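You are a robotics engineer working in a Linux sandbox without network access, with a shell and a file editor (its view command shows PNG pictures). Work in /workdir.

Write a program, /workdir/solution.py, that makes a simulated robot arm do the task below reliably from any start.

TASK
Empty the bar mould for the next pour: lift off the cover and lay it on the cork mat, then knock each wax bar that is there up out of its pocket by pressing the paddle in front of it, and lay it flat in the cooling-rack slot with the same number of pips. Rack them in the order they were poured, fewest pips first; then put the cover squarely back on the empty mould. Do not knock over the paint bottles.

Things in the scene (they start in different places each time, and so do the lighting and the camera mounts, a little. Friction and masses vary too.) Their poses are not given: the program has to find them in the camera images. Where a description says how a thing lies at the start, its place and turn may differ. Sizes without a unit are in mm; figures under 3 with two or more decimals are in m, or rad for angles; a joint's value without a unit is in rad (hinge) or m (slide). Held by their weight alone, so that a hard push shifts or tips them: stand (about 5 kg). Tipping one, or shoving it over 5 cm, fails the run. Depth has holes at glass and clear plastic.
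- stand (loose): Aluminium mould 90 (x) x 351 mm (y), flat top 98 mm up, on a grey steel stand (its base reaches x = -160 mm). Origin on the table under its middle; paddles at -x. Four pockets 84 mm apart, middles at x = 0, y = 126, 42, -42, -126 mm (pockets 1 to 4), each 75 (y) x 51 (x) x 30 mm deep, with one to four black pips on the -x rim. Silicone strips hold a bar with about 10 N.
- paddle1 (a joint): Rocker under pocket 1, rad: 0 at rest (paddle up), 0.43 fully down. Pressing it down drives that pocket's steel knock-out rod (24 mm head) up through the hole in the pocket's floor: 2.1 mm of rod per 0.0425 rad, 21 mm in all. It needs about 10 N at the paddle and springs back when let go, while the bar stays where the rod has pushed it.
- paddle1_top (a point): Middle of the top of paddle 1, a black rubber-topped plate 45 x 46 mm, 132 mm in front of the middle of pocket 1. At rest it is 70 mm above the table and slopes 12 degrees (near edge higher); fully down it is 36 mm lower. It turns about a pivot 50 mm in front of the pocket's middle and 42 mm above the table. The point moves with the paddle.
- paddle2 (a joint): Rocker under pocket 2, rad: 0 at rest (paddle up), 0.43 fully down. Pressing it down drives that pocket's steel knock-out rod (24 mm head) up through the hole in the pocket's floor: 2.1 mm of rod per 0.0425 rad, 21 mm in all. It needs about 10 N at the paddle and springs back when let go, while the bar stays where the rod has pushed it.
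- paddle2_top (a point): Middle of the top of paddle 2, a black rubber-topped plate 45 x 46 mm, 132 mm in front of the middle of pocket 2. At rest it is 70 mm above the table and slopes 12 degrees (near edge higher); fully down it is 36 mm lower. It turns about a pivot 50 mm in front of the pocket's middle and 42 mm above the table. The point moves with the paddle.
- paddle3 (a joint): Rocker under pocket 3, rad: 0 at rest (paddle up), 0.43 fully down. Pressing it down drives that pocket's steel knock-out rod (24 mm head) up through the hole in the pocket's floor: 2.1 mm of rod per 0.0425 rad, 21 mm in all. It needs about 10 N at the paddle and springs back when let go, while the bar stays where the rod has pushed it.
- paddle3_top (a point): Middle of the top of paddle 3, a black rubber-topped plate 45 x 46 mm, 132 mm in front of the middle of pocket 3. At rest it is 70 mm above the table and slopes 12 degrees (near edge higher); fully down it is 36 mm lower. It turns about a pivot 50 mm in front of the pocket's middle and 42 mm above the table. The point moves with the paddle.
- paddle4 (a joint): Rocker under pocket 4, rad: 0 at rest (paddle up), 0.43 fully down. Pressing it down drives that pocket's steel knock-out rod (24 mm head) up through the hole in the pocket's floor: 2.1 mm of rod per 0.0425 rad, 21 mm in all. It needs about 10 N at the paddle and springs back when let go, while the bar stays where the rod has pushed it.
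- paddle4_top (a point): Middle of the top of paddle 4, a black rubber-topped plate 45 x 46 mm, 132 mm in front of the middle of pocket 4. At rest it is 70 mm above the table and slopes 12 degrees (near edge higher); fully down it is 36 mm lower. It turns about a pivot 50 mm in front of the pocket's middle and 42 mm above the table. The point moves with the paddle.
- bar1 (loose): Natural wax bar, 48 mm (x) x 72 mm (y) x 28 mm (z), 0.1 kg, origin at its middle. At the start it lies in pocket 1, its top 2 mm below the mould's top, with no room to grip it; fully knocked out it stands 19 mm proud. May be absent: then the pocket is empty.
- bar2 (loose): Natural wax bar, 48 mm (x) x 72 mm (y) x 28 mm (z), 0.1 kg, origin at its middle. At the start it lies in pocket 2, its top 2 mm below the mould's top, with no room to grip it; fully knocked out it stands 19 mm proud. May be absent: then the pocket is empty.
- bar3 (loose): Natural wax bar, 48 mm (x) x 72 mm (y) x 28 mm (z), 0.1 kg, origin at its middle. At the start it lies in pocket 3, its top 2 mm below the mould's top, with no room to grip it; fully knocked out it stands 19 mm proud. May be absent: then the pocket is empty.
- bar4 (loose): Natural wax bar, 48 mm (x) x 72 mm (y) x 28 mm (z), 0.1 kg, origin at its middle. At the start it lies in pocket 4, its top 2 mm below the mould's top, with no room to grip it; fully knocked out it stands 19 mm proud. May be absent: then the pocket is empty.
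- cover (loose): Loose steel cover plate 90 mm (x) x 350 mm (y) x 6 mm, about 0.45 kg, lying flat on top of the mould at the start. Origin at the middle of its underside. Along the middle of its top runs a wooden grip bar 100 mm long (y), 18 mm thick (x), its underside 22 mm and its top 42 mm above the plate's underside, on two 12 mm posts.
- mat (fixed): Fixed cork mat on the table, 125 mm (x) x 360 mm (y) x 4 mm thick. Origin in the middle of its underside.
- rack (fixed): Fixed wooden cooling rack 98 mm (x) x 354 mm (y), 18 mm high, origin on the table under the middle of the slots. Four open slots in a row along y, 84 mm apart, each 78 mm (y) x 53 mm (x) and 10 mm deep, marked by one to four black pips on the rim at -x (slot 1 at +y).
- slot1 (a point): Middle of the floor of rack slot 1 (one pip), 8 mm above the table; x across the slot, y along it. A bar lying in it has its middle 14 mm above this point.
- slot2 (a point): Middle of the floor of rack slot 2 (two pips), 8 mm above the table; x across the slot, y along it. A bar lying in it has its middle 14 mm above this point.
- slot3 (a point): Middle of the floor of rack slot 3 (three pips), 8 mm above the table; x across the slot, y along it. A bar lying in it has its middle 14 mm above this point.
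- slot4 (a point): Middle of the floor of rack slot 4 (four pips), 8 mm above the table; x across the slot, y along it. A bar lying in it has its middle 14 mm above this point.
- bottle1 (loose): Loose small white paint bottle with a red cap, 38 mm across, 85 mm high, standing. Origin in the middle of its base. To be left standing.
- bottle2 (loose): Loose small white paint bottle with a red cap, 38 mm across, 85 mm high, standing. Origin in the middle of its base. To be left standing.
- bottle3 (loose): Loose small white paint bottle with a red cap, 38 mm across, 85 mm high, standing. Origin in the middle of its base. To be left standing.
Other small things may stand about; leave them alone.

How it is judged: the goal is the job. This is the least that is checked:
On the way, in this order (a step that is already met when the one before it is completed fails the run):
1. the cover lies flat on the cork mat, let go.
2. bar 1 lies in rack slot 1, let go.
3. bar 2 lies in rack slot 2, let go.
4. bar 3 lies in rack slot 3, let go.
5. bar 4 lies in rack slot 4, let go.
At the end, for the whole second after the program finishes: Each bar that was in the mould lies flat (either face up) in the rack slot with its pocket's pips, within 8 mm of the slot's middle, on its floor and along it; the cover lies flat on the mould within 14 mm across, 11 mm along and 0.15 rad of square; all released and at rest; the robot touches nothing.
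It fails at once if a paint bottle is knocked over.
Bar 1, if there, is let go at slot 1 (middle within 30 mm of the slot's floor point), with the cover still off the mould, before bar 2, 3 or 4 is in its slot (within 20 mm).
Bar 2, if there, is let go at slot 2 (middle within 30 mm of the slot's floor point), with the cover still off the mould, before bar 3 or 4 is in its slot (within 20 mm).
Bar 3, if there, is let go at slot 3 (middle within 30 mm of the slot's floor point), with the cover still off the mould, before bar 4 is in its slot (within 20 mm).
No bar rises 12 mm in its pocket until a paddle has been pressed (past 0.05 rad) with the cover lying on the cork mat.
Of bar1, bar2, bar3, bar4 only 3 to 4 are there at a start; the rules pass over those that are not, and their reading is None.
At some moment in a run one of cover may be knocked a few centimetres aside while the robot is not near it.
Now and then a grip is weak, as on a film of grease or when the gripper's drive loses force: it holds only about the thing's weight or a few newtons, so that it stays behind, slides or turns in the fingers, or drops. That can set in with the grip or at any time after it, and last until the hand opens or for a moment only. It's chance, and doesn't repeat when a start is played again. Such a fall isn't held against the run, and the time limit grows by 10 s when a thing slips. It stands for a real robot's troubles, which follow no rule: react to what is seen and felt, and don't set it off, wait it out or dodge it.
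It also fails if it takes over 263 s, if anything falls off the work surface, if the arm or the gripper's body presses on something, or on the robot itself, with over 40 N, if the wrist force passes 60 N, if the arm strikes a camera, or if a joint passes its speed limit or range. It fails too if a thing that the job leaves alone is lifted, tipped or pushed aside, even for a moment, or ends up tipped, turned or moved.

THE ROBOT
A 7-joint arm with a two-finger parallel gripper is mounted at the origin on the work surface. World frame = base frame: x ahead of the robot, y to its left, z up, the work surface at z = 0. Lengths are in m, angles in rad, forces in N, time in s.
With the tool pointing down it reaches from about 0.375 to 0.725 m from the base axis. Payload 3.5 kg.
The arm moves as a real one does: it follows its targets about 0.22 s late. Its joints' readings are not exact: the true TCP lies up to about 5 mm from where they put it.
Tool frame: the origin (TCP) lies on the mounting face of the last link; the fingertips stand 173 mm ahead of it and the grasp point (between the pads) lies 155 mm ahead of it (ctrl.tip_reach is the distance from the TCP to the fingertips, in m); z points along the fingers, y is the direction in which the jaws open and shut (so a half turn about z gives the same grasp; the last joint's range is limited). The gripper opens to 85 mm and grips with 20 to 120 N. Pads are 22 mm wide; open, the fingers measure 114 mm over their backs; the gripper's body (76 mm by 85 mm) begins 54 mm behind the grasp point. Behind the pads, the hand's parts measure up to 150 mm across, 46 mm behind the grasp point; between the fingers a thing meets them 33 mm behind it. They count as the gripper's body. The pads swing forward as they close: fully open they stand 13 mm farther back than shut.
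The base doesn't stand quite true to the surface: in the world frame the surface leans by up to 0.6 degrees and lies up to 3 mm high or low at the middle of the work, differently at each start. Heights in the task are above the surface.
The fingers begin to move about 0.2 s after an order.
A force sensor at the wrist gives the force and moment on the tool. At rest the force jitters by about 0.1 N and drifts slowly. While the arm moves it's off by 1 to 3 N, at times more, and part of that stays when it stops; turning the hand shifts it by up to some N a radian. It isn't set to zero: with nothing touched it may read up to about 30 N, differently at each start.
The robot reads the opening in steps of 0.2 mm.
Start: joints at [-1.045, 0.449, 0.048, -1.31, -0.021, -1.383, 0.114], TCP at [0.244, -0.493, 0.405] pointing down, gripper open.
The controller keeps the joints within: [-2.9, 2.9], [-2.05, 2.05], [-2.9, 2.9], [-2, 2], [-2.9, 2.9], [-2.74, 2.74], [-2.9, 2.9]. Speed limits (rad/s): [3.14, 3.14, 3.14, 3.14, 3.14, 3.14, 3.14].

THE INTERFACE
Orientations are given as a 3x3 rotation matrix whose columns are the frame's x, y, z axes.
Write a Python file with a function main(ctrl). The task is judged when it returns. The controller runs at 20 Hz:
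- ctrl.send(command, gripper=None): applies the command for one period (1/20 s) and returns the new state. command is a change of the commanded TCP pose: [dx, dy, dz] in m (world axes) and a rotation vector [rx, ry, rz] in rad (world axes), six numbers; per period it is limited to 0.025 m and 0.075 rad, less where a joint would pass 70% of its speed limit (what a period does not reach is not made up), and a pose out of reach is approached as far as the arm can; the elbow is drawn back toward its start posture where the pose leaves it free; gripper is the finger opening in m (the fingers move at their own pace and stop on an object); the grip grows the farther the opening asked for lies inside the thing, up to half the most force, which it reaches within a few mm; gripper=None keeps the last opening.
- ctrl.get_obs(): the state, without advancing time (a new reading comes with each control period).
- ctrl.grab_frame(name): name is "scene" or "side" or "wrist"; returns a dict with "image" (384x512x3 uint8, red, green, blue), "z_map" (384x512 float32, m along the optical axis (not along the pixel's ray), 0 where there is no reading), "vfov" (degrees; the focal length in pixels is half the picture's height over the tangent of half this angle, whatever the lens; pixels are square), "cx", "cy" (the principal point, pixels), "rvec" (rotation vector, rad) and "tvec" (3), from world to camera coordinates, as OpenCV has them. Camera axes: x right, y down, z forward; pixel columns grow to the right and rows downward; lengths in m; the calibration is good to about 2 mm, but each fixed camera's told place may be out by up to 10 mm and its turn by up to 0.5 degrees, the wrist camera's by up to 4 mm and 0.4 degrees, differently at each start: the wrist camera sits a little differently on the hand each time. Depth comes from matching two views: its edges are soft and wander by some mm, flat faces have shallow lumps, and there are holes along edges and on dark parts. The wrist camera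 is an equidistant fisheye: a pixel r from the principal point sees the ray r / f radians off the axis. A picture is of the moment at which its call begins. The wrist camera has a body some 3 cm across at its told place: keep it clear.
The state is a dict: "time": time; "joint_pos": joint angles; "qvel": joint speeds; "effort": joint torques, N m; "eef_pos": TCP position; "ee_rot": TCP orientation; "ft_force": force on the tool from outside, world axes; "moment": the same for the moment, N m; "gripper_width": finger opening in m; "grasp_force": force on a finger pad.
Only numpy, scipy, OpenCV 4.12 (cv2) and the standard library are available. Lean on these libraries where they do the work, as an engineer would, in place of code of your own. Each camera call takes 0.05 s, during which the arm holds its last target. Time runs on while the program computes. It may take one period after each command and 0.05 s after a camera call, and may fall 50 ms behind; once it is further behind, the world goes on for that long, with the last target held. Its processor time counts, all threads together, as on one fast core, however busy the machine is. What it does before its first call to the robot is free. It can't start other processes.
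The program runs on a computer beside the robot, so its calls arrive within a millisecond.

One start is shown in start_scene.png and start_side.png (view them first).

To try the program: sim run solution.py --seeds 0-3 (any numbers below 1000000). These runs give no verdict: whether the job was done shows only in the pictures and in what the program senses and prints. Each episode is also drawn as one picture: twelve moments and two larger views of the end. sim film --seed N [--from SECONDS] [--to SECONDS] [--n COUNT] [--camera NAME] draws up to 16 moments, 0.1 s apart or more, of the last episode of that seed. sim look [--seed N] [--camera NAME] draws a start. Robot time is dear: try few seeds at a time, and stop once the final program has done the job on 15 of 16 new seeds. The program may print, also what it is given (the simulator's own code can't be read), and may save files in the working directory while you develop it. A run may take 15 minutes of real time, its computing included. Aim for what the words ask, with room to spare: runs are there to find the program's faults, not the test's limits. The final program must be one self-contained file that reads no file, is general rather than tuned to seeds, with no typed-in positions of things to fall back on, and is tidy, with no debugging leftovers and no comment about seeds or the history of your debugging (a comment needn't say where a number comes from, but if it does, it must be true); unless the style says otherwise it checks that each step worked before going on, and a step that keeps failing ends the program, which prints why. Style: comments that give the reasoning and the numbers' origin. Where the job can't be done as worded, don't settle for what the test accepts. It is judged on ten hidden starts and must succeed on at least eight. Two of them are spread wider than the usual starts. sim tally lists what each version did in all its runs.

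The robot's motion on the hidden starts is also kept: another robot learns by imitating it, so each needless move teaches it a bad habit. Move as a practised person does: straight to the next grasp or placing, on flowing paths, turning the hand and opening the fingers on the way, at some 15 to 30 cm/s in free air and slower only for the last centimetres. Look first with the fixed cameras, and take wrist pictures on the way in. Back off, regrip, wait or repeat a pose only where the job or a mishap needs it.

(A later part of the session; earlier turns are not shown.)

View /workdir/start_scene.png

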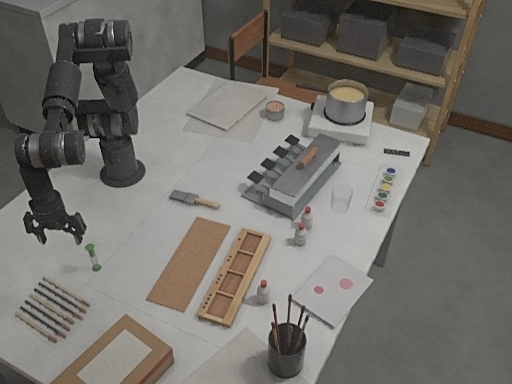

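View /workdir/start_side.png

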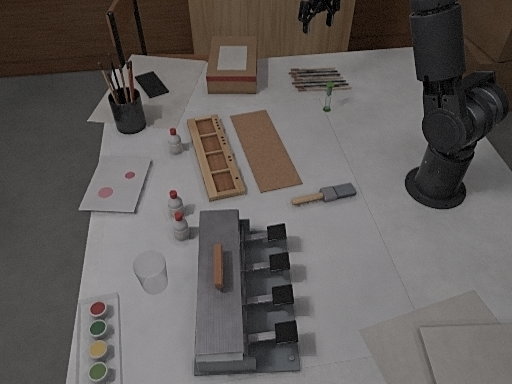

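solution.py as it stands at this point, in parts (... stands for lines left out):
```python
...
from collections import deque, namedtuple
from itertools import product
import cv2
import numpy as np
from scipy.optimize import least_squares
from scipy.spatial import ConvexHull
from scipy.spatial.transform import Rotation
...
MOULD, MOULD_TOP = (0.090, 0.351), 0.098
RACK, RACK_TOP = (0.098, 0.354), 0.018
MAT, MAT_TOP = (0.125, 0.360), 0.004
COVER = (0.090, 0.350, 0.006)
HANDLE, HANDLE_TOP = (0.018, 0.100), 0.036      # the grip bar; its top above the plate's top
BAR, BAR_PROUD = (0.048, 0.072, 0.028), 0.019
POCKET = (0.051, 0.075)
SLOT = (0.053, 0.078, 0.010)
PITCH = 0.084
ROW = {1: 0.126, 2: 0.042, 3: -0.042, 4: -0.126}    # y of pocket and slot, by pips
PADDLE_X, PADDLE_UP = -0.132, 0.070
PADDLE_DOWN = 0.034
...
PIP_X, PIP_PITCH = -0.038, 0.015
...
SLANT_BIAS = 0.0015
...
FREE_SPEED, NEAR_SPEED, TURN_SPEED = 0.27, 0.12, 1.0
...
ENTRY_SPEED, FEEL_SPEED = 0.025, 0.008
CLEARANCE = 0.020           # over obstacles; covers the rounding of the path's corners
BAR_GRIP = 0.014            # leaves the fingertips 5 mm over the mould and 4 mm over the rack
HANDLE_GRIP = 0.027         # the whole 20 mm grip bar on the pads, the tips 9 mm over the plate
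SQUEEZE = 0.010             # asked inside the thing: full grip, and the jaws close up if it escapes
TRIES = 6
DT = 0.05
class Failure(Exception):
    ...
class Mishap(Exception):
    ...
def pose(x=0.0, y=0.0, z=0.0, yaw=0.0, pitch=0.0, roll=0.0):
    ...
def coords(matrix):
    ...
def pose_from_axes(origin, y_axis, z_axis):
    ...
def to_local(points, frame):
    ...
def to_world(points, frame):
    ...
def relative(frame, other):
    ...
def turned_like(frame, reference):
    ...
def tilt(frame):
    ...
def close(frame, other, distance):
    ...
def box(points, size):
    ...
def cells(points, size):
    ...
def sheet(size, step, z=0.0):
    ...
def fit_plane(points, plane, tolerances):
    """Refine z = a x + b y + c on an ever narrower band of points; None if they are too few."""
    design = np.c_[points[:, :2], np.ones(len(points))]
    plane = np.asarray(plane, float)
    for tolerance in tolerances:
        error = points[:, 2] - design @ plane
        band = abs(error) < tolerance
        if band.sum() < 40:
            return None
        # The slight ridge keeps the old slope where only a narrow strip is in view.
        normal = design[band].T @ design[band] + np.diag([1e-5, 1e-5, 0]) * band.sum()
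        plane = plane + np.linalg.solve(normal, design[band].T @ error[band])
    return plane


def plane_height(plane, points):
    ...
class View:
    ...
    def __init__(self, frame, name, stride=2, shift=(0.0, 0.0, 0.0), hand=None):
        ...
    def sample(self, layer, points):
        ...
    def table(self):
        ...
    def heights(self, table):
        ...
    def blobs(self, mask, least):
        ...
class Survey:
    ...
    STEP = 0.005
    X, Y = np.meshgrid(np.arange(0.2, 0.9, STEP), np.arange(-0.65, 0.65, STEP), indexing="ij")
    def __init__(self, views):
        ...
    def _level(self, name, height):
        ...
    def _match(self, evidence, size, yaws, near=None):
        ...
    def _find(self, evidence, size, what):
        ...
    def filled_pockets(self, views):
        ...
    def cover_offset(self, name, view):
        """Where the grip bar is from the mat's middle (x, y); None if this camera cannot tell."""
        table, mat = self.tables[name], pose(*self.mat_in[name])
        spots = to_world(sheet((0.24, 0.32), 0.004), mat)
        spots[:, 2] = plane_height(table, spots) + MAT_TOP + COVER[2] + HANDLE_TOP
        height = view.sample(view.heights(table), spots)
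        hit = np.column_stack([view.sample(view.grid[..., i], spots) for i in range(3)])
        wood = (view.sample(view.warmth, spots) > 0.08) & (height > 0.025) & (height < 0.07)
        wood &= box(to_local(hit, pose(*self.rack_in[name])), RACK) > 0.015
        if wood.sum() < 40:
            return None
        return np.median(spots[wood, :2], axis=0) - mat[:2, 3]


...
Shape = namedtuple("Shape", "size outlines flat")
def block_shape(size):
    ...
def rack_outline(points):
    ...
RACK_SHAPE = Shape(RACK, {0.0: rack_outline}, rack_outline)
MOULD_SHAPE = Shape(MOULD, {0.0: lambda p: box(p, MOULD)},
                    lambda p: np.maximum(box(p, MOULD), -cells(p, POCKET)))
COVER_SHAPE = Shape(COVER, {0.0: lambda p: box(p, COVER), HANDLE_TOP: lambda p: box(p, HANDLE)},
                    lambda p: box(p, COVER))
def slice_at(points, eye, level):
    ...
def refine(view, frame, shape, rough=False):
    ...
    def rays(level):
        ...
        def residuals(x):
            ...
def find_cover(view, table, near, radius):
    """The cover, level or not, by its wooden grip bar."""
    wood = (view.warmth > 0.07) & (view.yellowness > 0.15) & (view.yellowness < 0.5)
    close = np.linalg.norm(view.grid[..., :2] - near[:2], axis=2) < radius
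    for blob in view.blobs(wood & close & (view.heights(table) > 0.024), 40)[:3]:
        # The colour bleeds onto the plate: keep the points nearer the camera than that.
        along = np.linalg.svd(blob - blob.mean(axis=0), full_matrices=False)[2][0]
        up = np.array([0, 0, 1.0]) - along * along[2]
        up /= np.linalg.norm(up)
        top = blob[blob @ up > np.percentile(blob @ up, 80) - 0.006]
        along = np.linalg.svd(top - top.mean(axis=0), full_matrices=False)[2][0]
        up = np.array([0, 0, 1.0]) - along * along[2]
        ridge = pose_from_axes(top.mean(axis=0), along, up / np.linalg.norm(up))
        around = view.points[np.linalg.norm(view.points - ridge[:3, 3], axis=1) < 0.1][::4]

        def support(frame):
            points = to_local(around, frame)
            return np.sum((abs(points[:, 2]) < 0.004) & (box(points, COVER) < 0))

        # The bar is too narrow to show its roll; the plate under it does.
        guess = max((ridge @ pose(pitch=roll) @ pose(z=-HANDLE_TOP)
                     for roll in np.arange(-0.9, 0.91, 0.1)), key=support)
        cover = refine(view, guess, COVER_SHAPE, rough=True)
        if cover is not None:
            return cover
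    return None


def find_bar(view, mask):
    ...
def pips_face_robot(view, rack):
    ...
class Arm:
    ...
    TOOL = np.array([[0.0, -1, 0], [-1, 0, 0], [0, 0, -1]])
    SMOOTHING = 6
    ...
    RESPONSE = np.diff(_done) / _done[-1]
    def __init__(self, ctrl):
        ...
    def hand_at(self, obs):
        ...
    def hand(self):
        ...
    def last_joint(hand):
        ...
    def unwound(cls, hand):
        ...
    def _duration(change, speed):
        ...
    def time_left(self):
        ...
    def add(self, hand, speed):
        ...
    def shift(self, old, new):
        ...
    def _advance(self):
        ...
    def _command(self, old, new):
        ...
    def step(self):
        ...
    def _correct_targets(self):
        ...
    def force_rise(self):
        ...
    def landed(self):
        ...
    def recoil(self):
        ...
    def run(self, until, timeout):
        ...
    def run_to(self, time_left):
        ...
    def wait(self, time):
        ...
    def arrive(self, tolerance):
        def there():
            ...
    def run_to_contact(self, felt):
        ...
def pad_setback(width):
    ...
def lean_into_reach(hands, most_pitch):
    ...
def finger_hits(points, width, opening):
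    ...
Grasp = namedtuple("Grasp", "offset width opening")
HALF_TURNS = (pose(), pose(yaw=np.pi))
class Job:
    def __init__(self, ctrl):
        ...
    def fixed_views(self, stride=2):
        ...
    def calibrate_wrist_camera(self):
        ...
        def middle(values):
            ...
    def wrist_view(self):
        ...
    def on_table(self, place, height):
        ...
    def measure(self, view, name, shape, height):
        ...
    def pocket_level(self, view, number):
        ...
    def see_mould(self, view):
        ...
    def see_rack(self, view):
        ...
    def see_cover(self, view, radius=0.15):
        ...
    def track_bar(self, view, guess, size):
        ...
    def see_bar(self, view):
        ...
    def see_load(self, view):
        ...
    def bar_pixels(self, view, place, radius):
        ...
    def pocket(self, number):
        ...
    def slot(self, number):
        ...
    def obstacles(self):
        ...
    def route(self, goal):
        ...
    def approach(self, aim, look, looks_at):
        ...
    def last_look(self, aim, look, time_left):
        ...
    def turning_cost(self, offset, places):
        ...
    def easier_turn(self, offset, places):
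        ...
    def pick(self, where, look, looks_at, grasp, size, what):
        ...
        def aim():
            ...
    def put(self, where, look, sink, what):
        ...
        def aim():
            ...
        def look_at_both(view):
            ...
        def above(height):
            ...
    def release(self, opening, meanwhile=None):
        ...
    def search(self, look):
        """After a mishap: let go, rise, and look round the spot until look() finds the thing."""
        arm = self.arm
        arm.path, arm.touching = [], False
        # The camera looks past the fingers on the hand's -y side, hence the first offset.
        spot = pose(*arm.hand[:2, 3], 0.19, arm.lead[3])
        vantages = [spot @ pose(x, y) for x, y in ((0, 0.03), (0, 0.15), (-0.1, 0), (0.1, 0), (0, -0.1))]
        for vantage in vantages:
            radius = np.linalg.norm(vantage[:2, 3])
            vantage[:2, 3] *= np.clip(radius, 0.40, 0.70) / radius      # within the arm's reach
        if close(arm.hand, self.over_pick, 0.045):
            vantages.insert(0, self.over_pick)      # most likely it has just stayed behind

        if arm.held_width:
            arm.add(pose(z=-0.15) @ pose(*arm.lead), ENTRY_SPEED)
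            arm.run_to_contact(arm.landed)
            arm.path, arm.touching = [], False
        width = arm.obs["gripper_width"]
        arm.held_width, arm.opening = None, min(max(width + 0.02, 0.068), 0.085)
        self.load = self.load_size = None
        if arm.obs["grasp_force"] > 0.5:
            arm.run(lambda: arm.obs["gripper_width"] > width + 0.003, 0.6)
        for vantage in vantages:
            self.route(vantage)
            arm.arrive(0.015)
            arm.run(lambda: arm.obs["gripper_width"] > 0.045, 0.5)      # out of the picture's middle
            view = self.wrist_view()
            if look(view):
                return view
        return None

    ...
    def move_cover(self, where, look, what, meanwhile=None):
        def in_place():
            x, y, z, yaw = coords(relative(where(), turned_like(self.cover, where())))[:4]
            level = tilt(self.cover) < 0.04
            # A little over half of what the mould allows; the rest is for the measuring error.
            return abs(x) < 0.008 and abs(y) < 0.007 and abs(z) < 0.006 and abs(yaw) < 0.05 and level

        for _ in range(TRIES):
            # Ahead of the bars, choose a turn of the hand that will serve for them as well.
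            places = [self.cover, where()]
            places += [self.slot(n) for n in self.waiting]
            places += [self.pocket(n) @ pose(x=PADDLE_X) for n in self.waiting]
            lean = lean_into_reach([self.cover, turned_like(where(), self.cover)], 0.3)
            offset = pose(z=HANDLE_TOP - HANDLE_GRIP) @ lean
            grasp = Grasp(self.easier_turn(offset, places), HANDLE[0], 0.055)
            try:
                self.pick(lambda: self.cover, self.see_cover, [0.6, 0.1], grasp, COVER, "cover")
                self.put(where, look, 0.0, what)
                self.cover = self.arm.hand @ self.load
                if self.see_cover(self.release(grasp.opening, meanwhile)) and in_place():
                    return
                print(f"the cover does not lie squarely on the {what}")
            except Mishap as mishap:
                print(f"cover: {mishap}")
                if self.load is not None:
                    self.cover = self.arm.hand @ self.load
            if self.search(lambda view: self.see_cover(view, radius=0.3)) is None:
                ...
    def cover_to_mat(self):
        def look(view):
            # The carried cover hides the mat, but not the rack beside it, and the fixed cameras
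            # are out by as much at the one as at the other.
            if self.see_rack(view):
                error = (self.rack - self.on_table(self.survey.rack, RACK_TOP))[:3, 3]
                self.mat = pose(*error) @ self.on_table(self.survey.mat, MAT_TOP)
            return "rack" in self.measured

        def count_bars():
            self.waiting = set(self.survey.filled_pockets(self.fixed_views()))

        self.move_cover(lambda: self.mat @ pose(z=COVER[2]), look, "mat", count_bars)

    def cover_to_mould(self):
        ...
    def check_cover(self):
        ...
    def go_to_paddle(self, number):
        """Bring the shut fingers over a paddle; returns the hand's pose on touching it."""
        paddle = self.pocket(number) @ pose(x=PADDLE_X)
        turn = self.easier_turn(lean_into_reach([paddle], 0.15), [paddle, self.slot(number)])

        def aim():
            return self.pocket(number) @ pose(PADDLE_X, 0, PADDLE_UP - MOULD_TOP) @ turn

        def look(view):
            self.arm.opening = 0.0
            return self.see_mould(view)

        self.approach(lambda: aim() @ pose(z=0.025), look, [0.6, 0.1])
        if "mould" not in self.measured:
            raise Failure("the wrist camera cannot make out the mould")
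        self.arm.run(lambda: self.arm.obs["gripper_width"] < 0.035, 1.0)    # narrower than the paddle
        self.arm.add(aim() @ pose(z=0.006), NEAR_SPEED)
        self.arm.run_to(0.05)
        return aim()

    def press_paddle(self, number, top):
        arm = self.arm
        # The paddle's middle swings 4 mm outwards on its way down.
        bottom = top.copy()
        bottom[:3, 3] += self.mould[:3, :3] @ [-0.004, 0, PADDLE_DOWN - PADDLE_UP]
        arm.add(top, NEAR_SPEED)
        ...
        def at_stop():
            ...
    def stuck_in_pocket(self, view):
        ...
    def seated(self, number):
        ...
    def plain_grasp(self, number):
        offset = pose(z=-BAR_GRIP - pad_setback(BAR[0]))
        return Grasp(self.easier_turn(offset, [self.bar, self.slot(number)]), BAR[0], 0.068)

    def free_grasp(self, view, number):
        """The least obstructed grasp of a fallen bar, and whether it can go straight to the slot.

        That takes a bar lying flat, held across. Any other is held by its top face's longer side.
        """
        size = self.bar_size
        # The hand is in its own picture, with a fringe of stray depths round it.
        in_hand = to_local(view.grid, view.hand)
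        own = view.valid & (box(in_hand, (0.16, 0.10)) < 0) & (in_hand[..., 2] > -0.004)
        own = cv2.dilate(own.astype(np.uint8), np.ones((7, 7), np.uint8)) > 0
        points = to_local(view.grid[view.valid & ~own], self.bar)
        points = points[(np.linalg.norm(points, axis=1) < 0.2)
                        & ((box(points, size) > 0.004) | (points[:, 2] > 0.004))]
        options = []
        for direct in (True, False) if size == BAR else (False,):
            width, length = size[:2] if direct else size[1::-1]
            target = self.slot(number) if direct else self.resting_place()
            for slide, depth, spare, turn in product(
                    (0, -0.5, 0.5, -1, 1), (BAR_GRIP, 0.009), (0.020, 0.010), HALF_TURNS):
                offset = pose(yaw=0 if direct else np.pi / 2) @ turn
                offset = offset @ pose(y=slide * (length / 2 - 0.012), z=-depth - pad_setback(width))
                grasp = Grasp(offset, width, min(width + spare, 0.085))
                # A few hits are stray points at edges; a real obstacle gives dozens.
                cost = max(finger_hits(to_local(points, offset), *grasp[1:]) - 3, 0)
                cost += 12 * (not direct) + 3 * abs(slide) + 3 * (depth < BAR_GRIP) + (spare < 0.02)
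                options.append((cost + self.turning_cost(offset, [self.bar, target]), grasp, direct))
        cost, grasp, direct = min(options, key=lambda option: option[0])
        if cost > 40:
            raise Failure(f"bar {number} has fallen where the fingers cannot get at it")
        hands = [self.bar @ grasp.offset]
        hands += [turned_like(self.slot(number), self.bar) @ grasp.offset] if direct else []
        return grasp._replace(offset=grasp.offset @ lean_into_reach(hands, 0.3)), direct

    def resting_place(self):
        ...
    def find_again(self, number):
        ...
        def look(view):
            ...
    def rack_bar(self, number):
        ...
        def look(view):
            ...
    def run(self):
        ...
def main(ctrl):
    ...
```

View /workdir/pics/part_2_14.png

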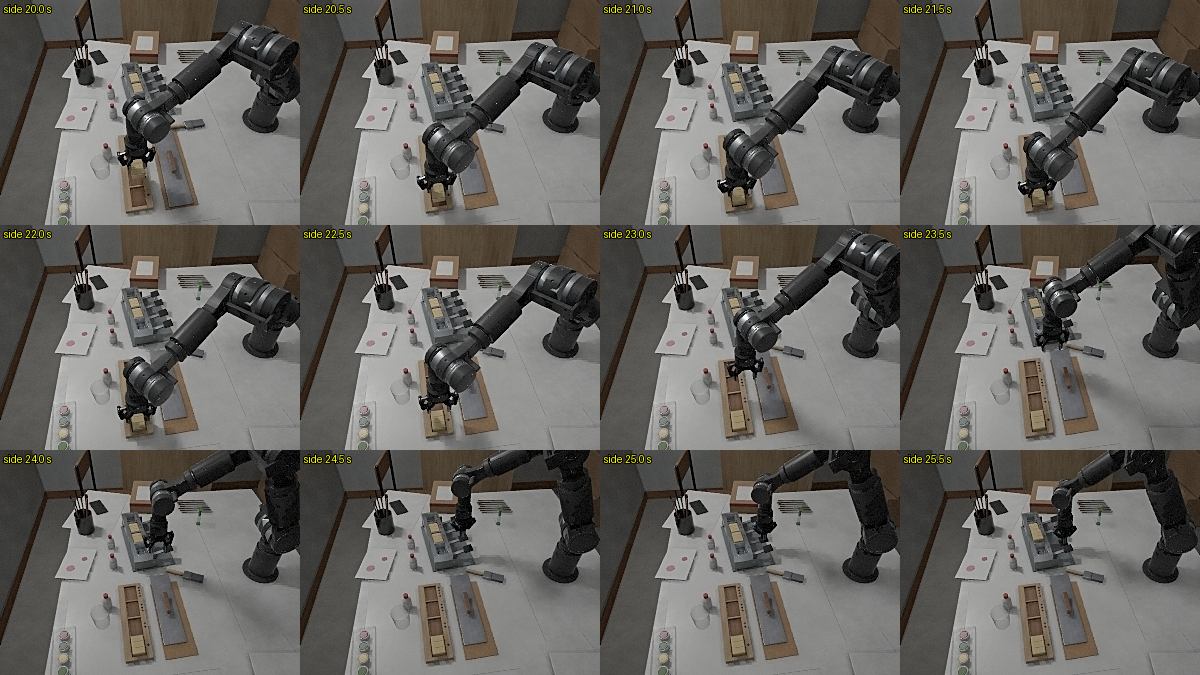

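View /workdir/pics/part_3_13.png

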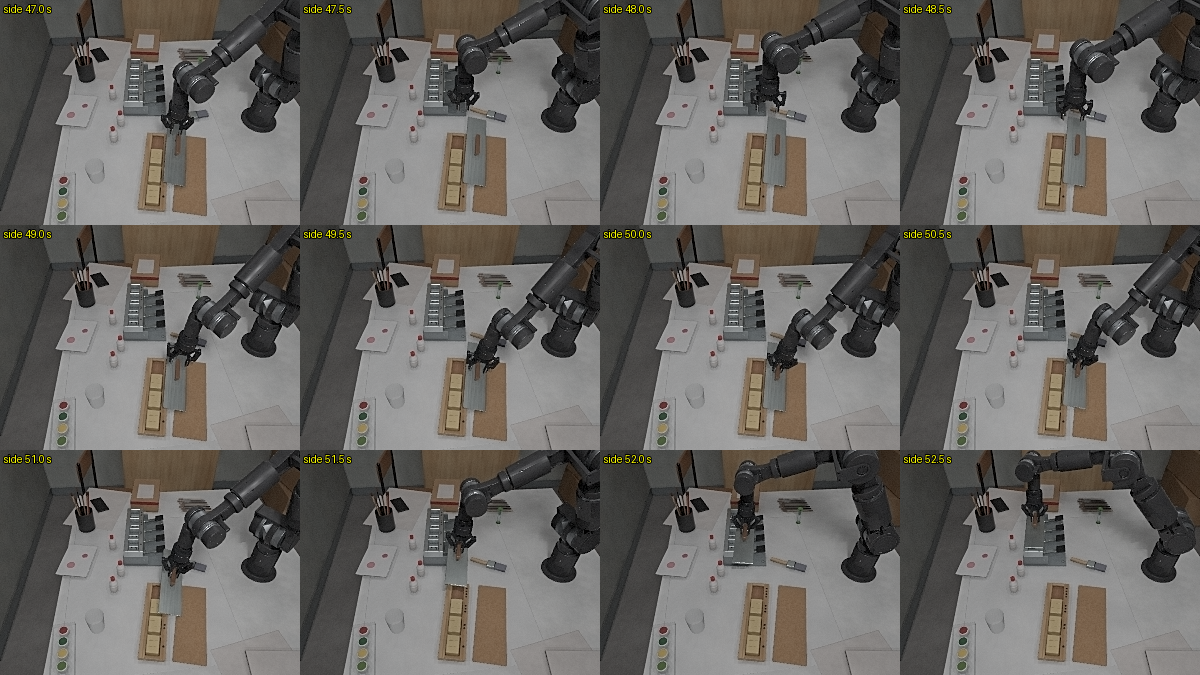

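```bash
cd /workdir && cp solution.py solution_v9.py && python3 - <<'E'
s=open('solution.py').read()
def rep(a,b):
    global s
    assert s.count(a)==1,a
    s=s.replace(a,b)
rep('''        That takes a bar lying flat, held across. Any other is held by its top face's longer side.
        """''','''        That takes a bar lying flat, held across. Any other is held by its top face's longer side.
        None if every grasp is blocked.
        """''')
rep('''            raise Failure(f"bar {number} has fallen where the fingers cannot get at it")
''','''            return None
''')
rep('''        def look(view):
            self.bar, size = find_bar(view, self.bar_pixels(view, view.hand, 0.45))
            self.bar_size = size or BAR
            return size or self.stuck_in_pocket(view)

        view = self.search(look)
        if view is None:
            raise Failure(f"bar {number} is nowhere to be seen")
        if pocket := self.stuck_in_pocket(view):
            self.press_paddle(pocket, self.go_to_paddle(pocket))
            return self.plain_grasp(number), True
        return None if self.seated(number) else self.free_grasp(view, number)
''','''        pocket = plan = None

        def look(view):
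            # A grasp that seems blocked from one side may prove free from the next.
            nonlocal pocket, plan
            self.bar, size = find_bar(view, self.bar_pixels(view, view.hand, 0.45))
            self.bar_size = size or BAR
            pocket = self.stuck_in_pocket(view)
            if pocket or size and self.seated(number):
                return True
            plan = size and self.free_grasp(view, number)
            return plan is not None

        if not self.search(look):
            raise Failure(f"bar {number} is out of sight, or where the fingers cannot get at it")
        if pocket:
            self.press_paddle(pocket, self.go_to_paddle(pocket))
            return self.plain_grasp(number), True
        return plan
''')
rep('''            view = self.wrist_view()
            if look(view):
                return view
        return None
''','''            if look(self.wrist_view()):
                return True
        return False
''')
rep('''            if self.search(lambda view: self.see_cover(view, radius=0.3)) is None:''','''            if not self.search(lambda view: self.see_cover(view, radius=0.3)):''')
rep('''    close = np.linalg.norm(view.grid[..., :2] - near[:2], axis=2) < radius
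    for blob in view.blobs(wood & close &''','''    nearby = np.linalg.norm(view.grid[..., :2] - near[:2], axis=2) < radius
    for blob in view.blobs(wood & nearby &''')
open('solution.py','w').write(s)
import ast,re,collections
t=ast.parse(s)
words=collections.Counter(re.findall(r'[A-Za-z_]\w*',s))
for n in ast.walk(t):
    if isinstance(n,(ast.FunctionDef,ast.ClassDef)) and words[n.name]<2: print('unused',n.name)
    if isinstance(n,ast.Name) and isinstance(n.ctx,ast.Store) and words[n.id]<2: print('unused',n.id)
    if isinstance(n,ast.Attribute) and isinstance(n.ctx,ast.Store) and words[n.attr]<2: print('unused',n.attr)
    if isinstance(n,ast.alias) and words[n.asname or n.name]<2: print('unused',n.name)
print(max(map(len,s.splitlines())), re.findall(r'(?i)seed|debug|open\(',s))
E
time sim run solution.py --seeds 200-203
```

```text
unused main
105 []
seed 200: ran (45.66 s, 0.26 s of it while the program computed)
  peaks (forces smoothed over 0.04 s; joint_speed as a share of its limit): {'wrist_N': 12.11, 'joint_speed': 0.29}
  printed:
    cover: it slipped out of the fingers
    done: the bars are racked and the cover is back on the mould
seed 201: ran (55.4 s, 0.3 s of it while the program computed)
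  peaks (forces smoothed over 0.04 s; joint_speed as a share of its limit): {'wrist_N': 15.17, 'joint_speed': 0.33}
  printed:
    bar 2: the grip gave way as the lift began
    done: the bars are racked and the cover is back on the mould
seed 202: ran (52.83 s, 0.23 s of it while the program computed)
  peaks (forces smoothed over 0.04 s; joint_speed as a share of its limit): {'wrist_N': 20.64, 'joint_speed': 0.29}
  printed:
    done: the bars are racked and the cover is back on the mould
seed 203: ran (53.43 s, 0.23 s of it while the program computed)
  peaks (forces smoothed over 0.04 s; joint_speed as a share of its limit): {'wrist_N': 16.6, 'joint_speed': 0.28}
  printed:
    done: the bars are racked and the cover is back on the mould
seed 200 drawn, picture: /workdir/pics/film_84_200.png
seed 201 drawn, picture: /workdir/pics/film_84_201.png
seed 202 drawn, picture: /workdir/pics/film_84_202.png
seed 203 drawn, picture: /workdir/pics/film_84_203.png
4 run

real	4m31.785s
user	0m0.064s
sys	0m0.013s
```

View /workdir/pics/film_84_200.png

View /workdir/pics/film_84_201.png

View /workdir/pics/film_84_202.png

View /workdir/pics/film_84_203.png

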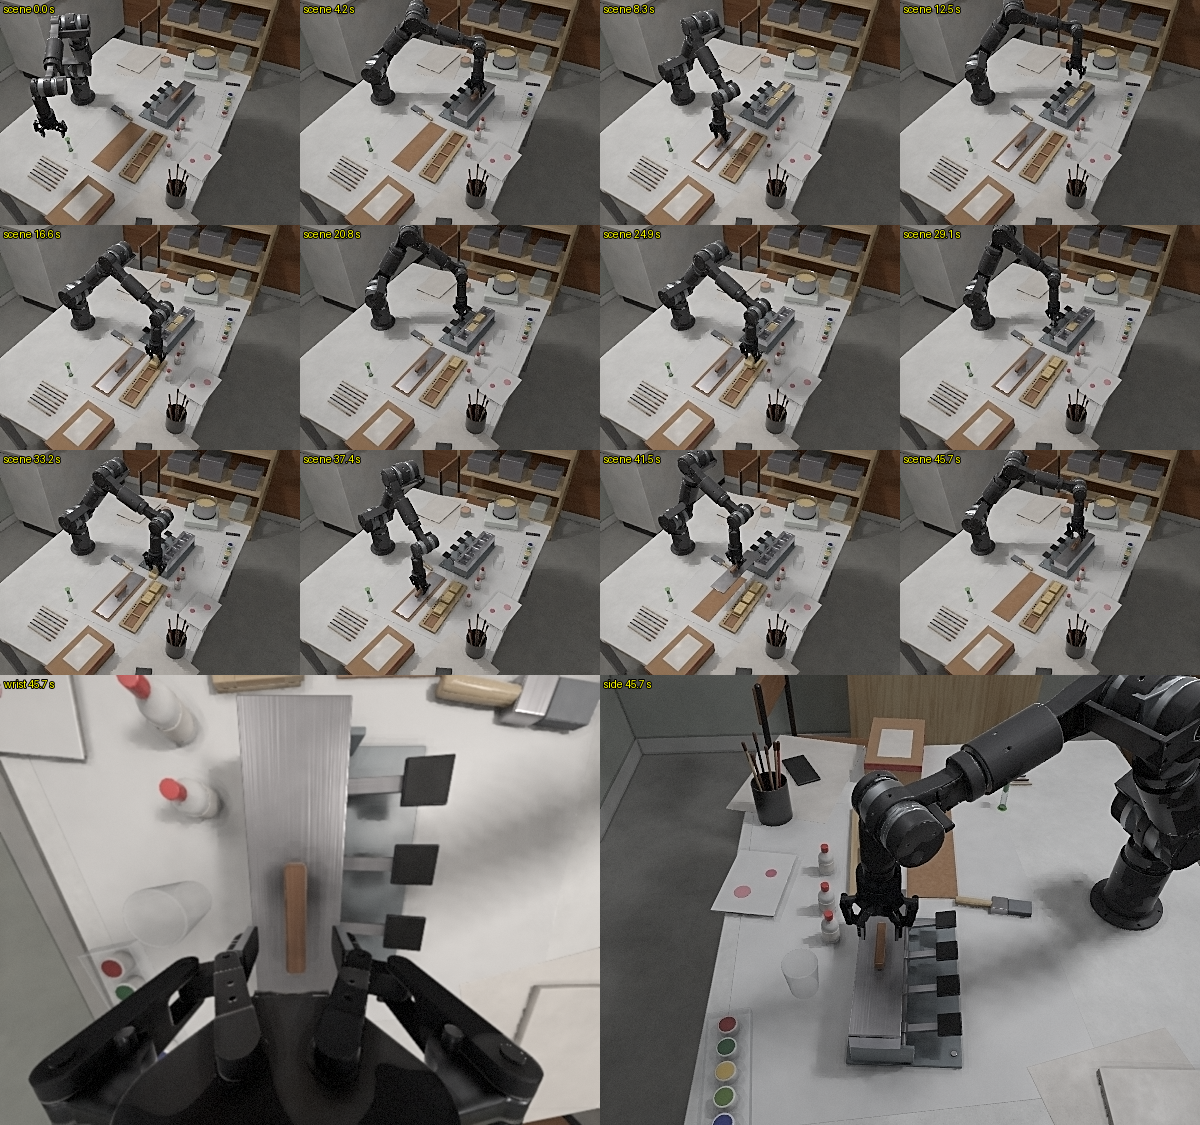

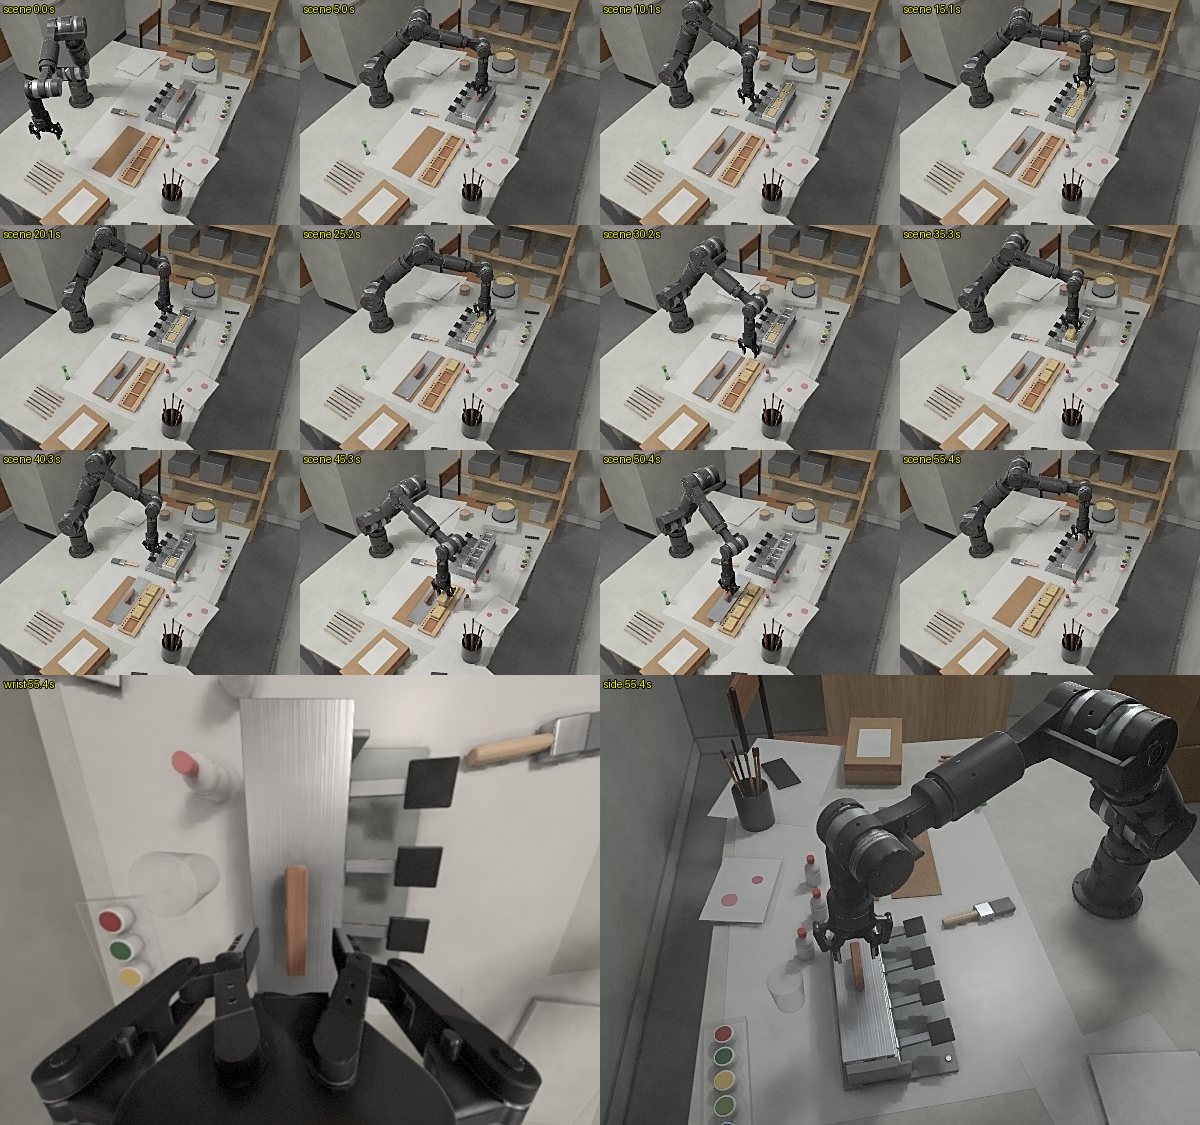

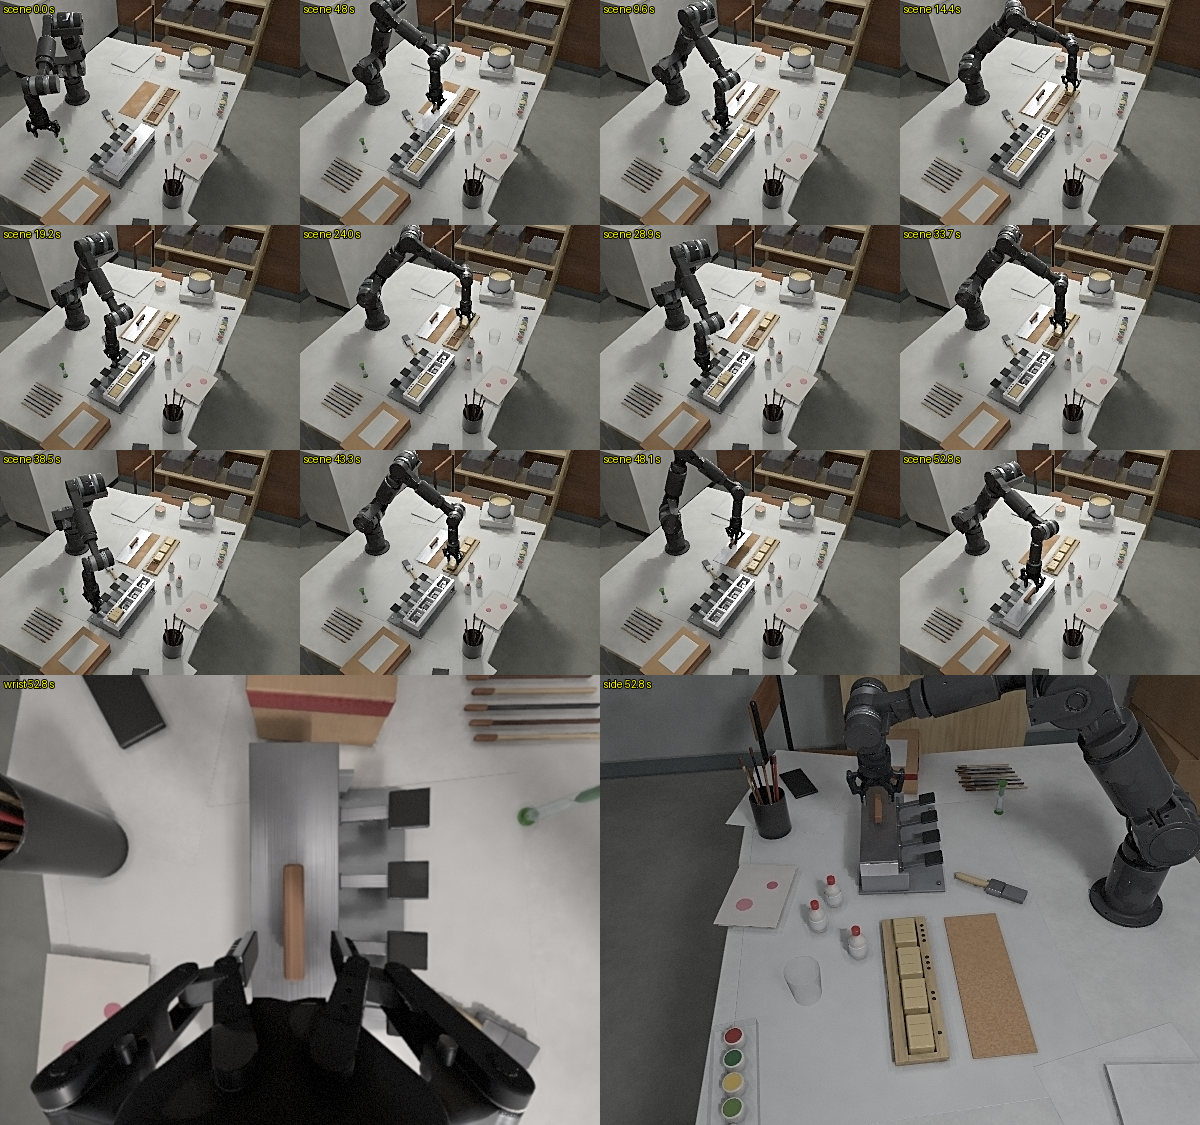

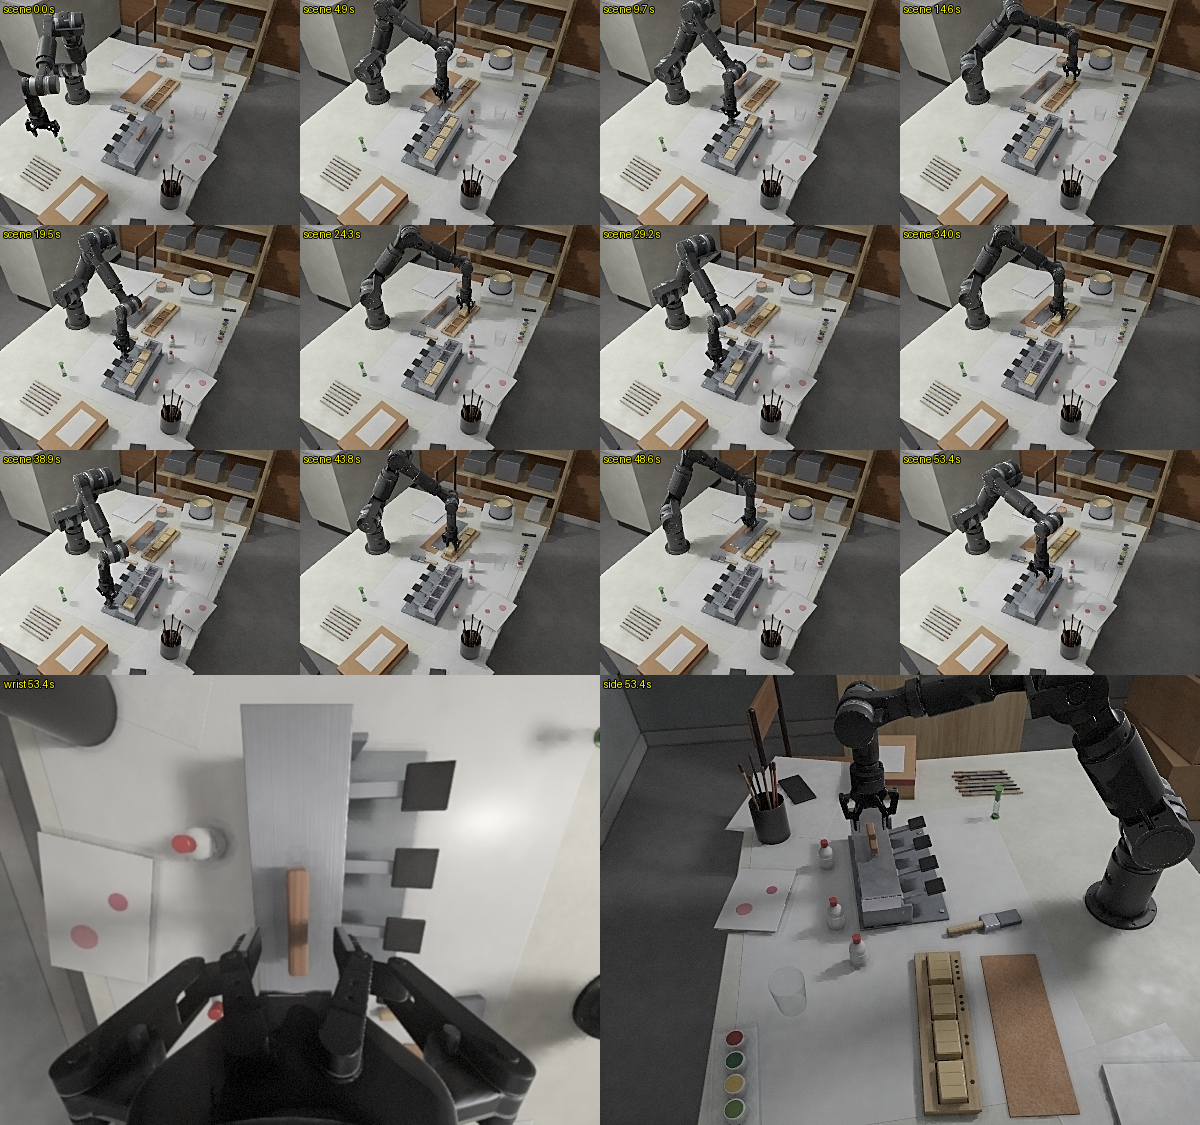

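```bash
cd /workdir && sim run solution.py --seeds 204-209; sim tally | tail -2; sim film --seed 200 --from 37.5 --to 42 --n 12 --camera scene
```

```text
seed 204: ran (52.93 s, 0.33 s of it while the program computed)
  peaks (forces smoothed over 0.04 s; joint_speed as a share of its limit): {'wrist_N': 10.86, 'joint_speed': 0.33}
  printed:
    done: the bars are racked and the cover is back on the mould
seed 205: ran (57.02 s, 0.22 s of it while the program computed)
  peaks (forces smoothed over 0.04 s; joint_speed as a share of its limit): {'wrist_N': 10.67, 'joint_speed': 0.3}
  printed:
    bar 4: the grip gave way as the lift began
    done: the bars are racked and the cover is back on the mould
seed 206: ran (46.6 s, 0.2 s of it while the program computed)
  peaks (forces smoothed over 0.04 s; joint_speed as a share of its limit): {'wrist_N': 17.99, 'joint_speed': 0.33}
  printed:
    done: the bars are racked and the cover is back on the mould
seed 207: ran (67.34 s, 0.34 s of it while the program computed)
  peaks (forces smoothed over 0.04 s; joint_speed as a share of its limit): {'wrist_N': 17.31, 'joint_speed': 0.33}
  printed:
    the cover has been knocked aside; laying it on the mat again
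    done: the bars are racked and the cover is back on the mould
seed 208: ran (58.53 s, 0.28 s of it while the program computed)
  peaks (forces smoothed over 0.04 s; joint_speed as a share of its limit): {'wrist_N': 15.81, 'joint_speed': 0.31}
  printed:
    bar 4: the grip gave way as the lift began
    done: the bars are racked and the cover is back on the mould
seed 209: ran (54.39 s, 0.24 s of it while the program computed)
  peaks (forces smoothed over 0.04 s; joint_speed as a share of its limit): {'wrist_N': 17.84, 'joint_speed': 0.29}
  printed:
    bar 3: the grip gave way as the lift began
    done: the bars are racked and the cover is back on the mould
seed 204 drawn, picture: /workdir/pics/film_90_204.png
seed 205 drawn, picture: /workdir/pics/film_90_205.png
seed 206 drawn, picture: /workdir/pics/film_90_206.png
seed 207 drawn, picture: /workdir/pics/film_90_207.png
seed 208 drawn, picture: /workdir/pics/film_90_208.png
seed 209 drawn, picture: /workdir/pics/film_90_209.png
6 run
version 9, dev_drop.py: 4 runs, on seeds 1-2,9,16; peak wrist force 31 N, highest fall 83 mm, largest shift of a thing to be left alone 0 mm
version 10, solution.py as it stands: 10 runs, on seeds 200-209; peak wrist force 21 N, highest fall 0 mm, largest shift of a thing to be left alone 0 mm
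picture: /workdir/pics/part_4_200.png
```

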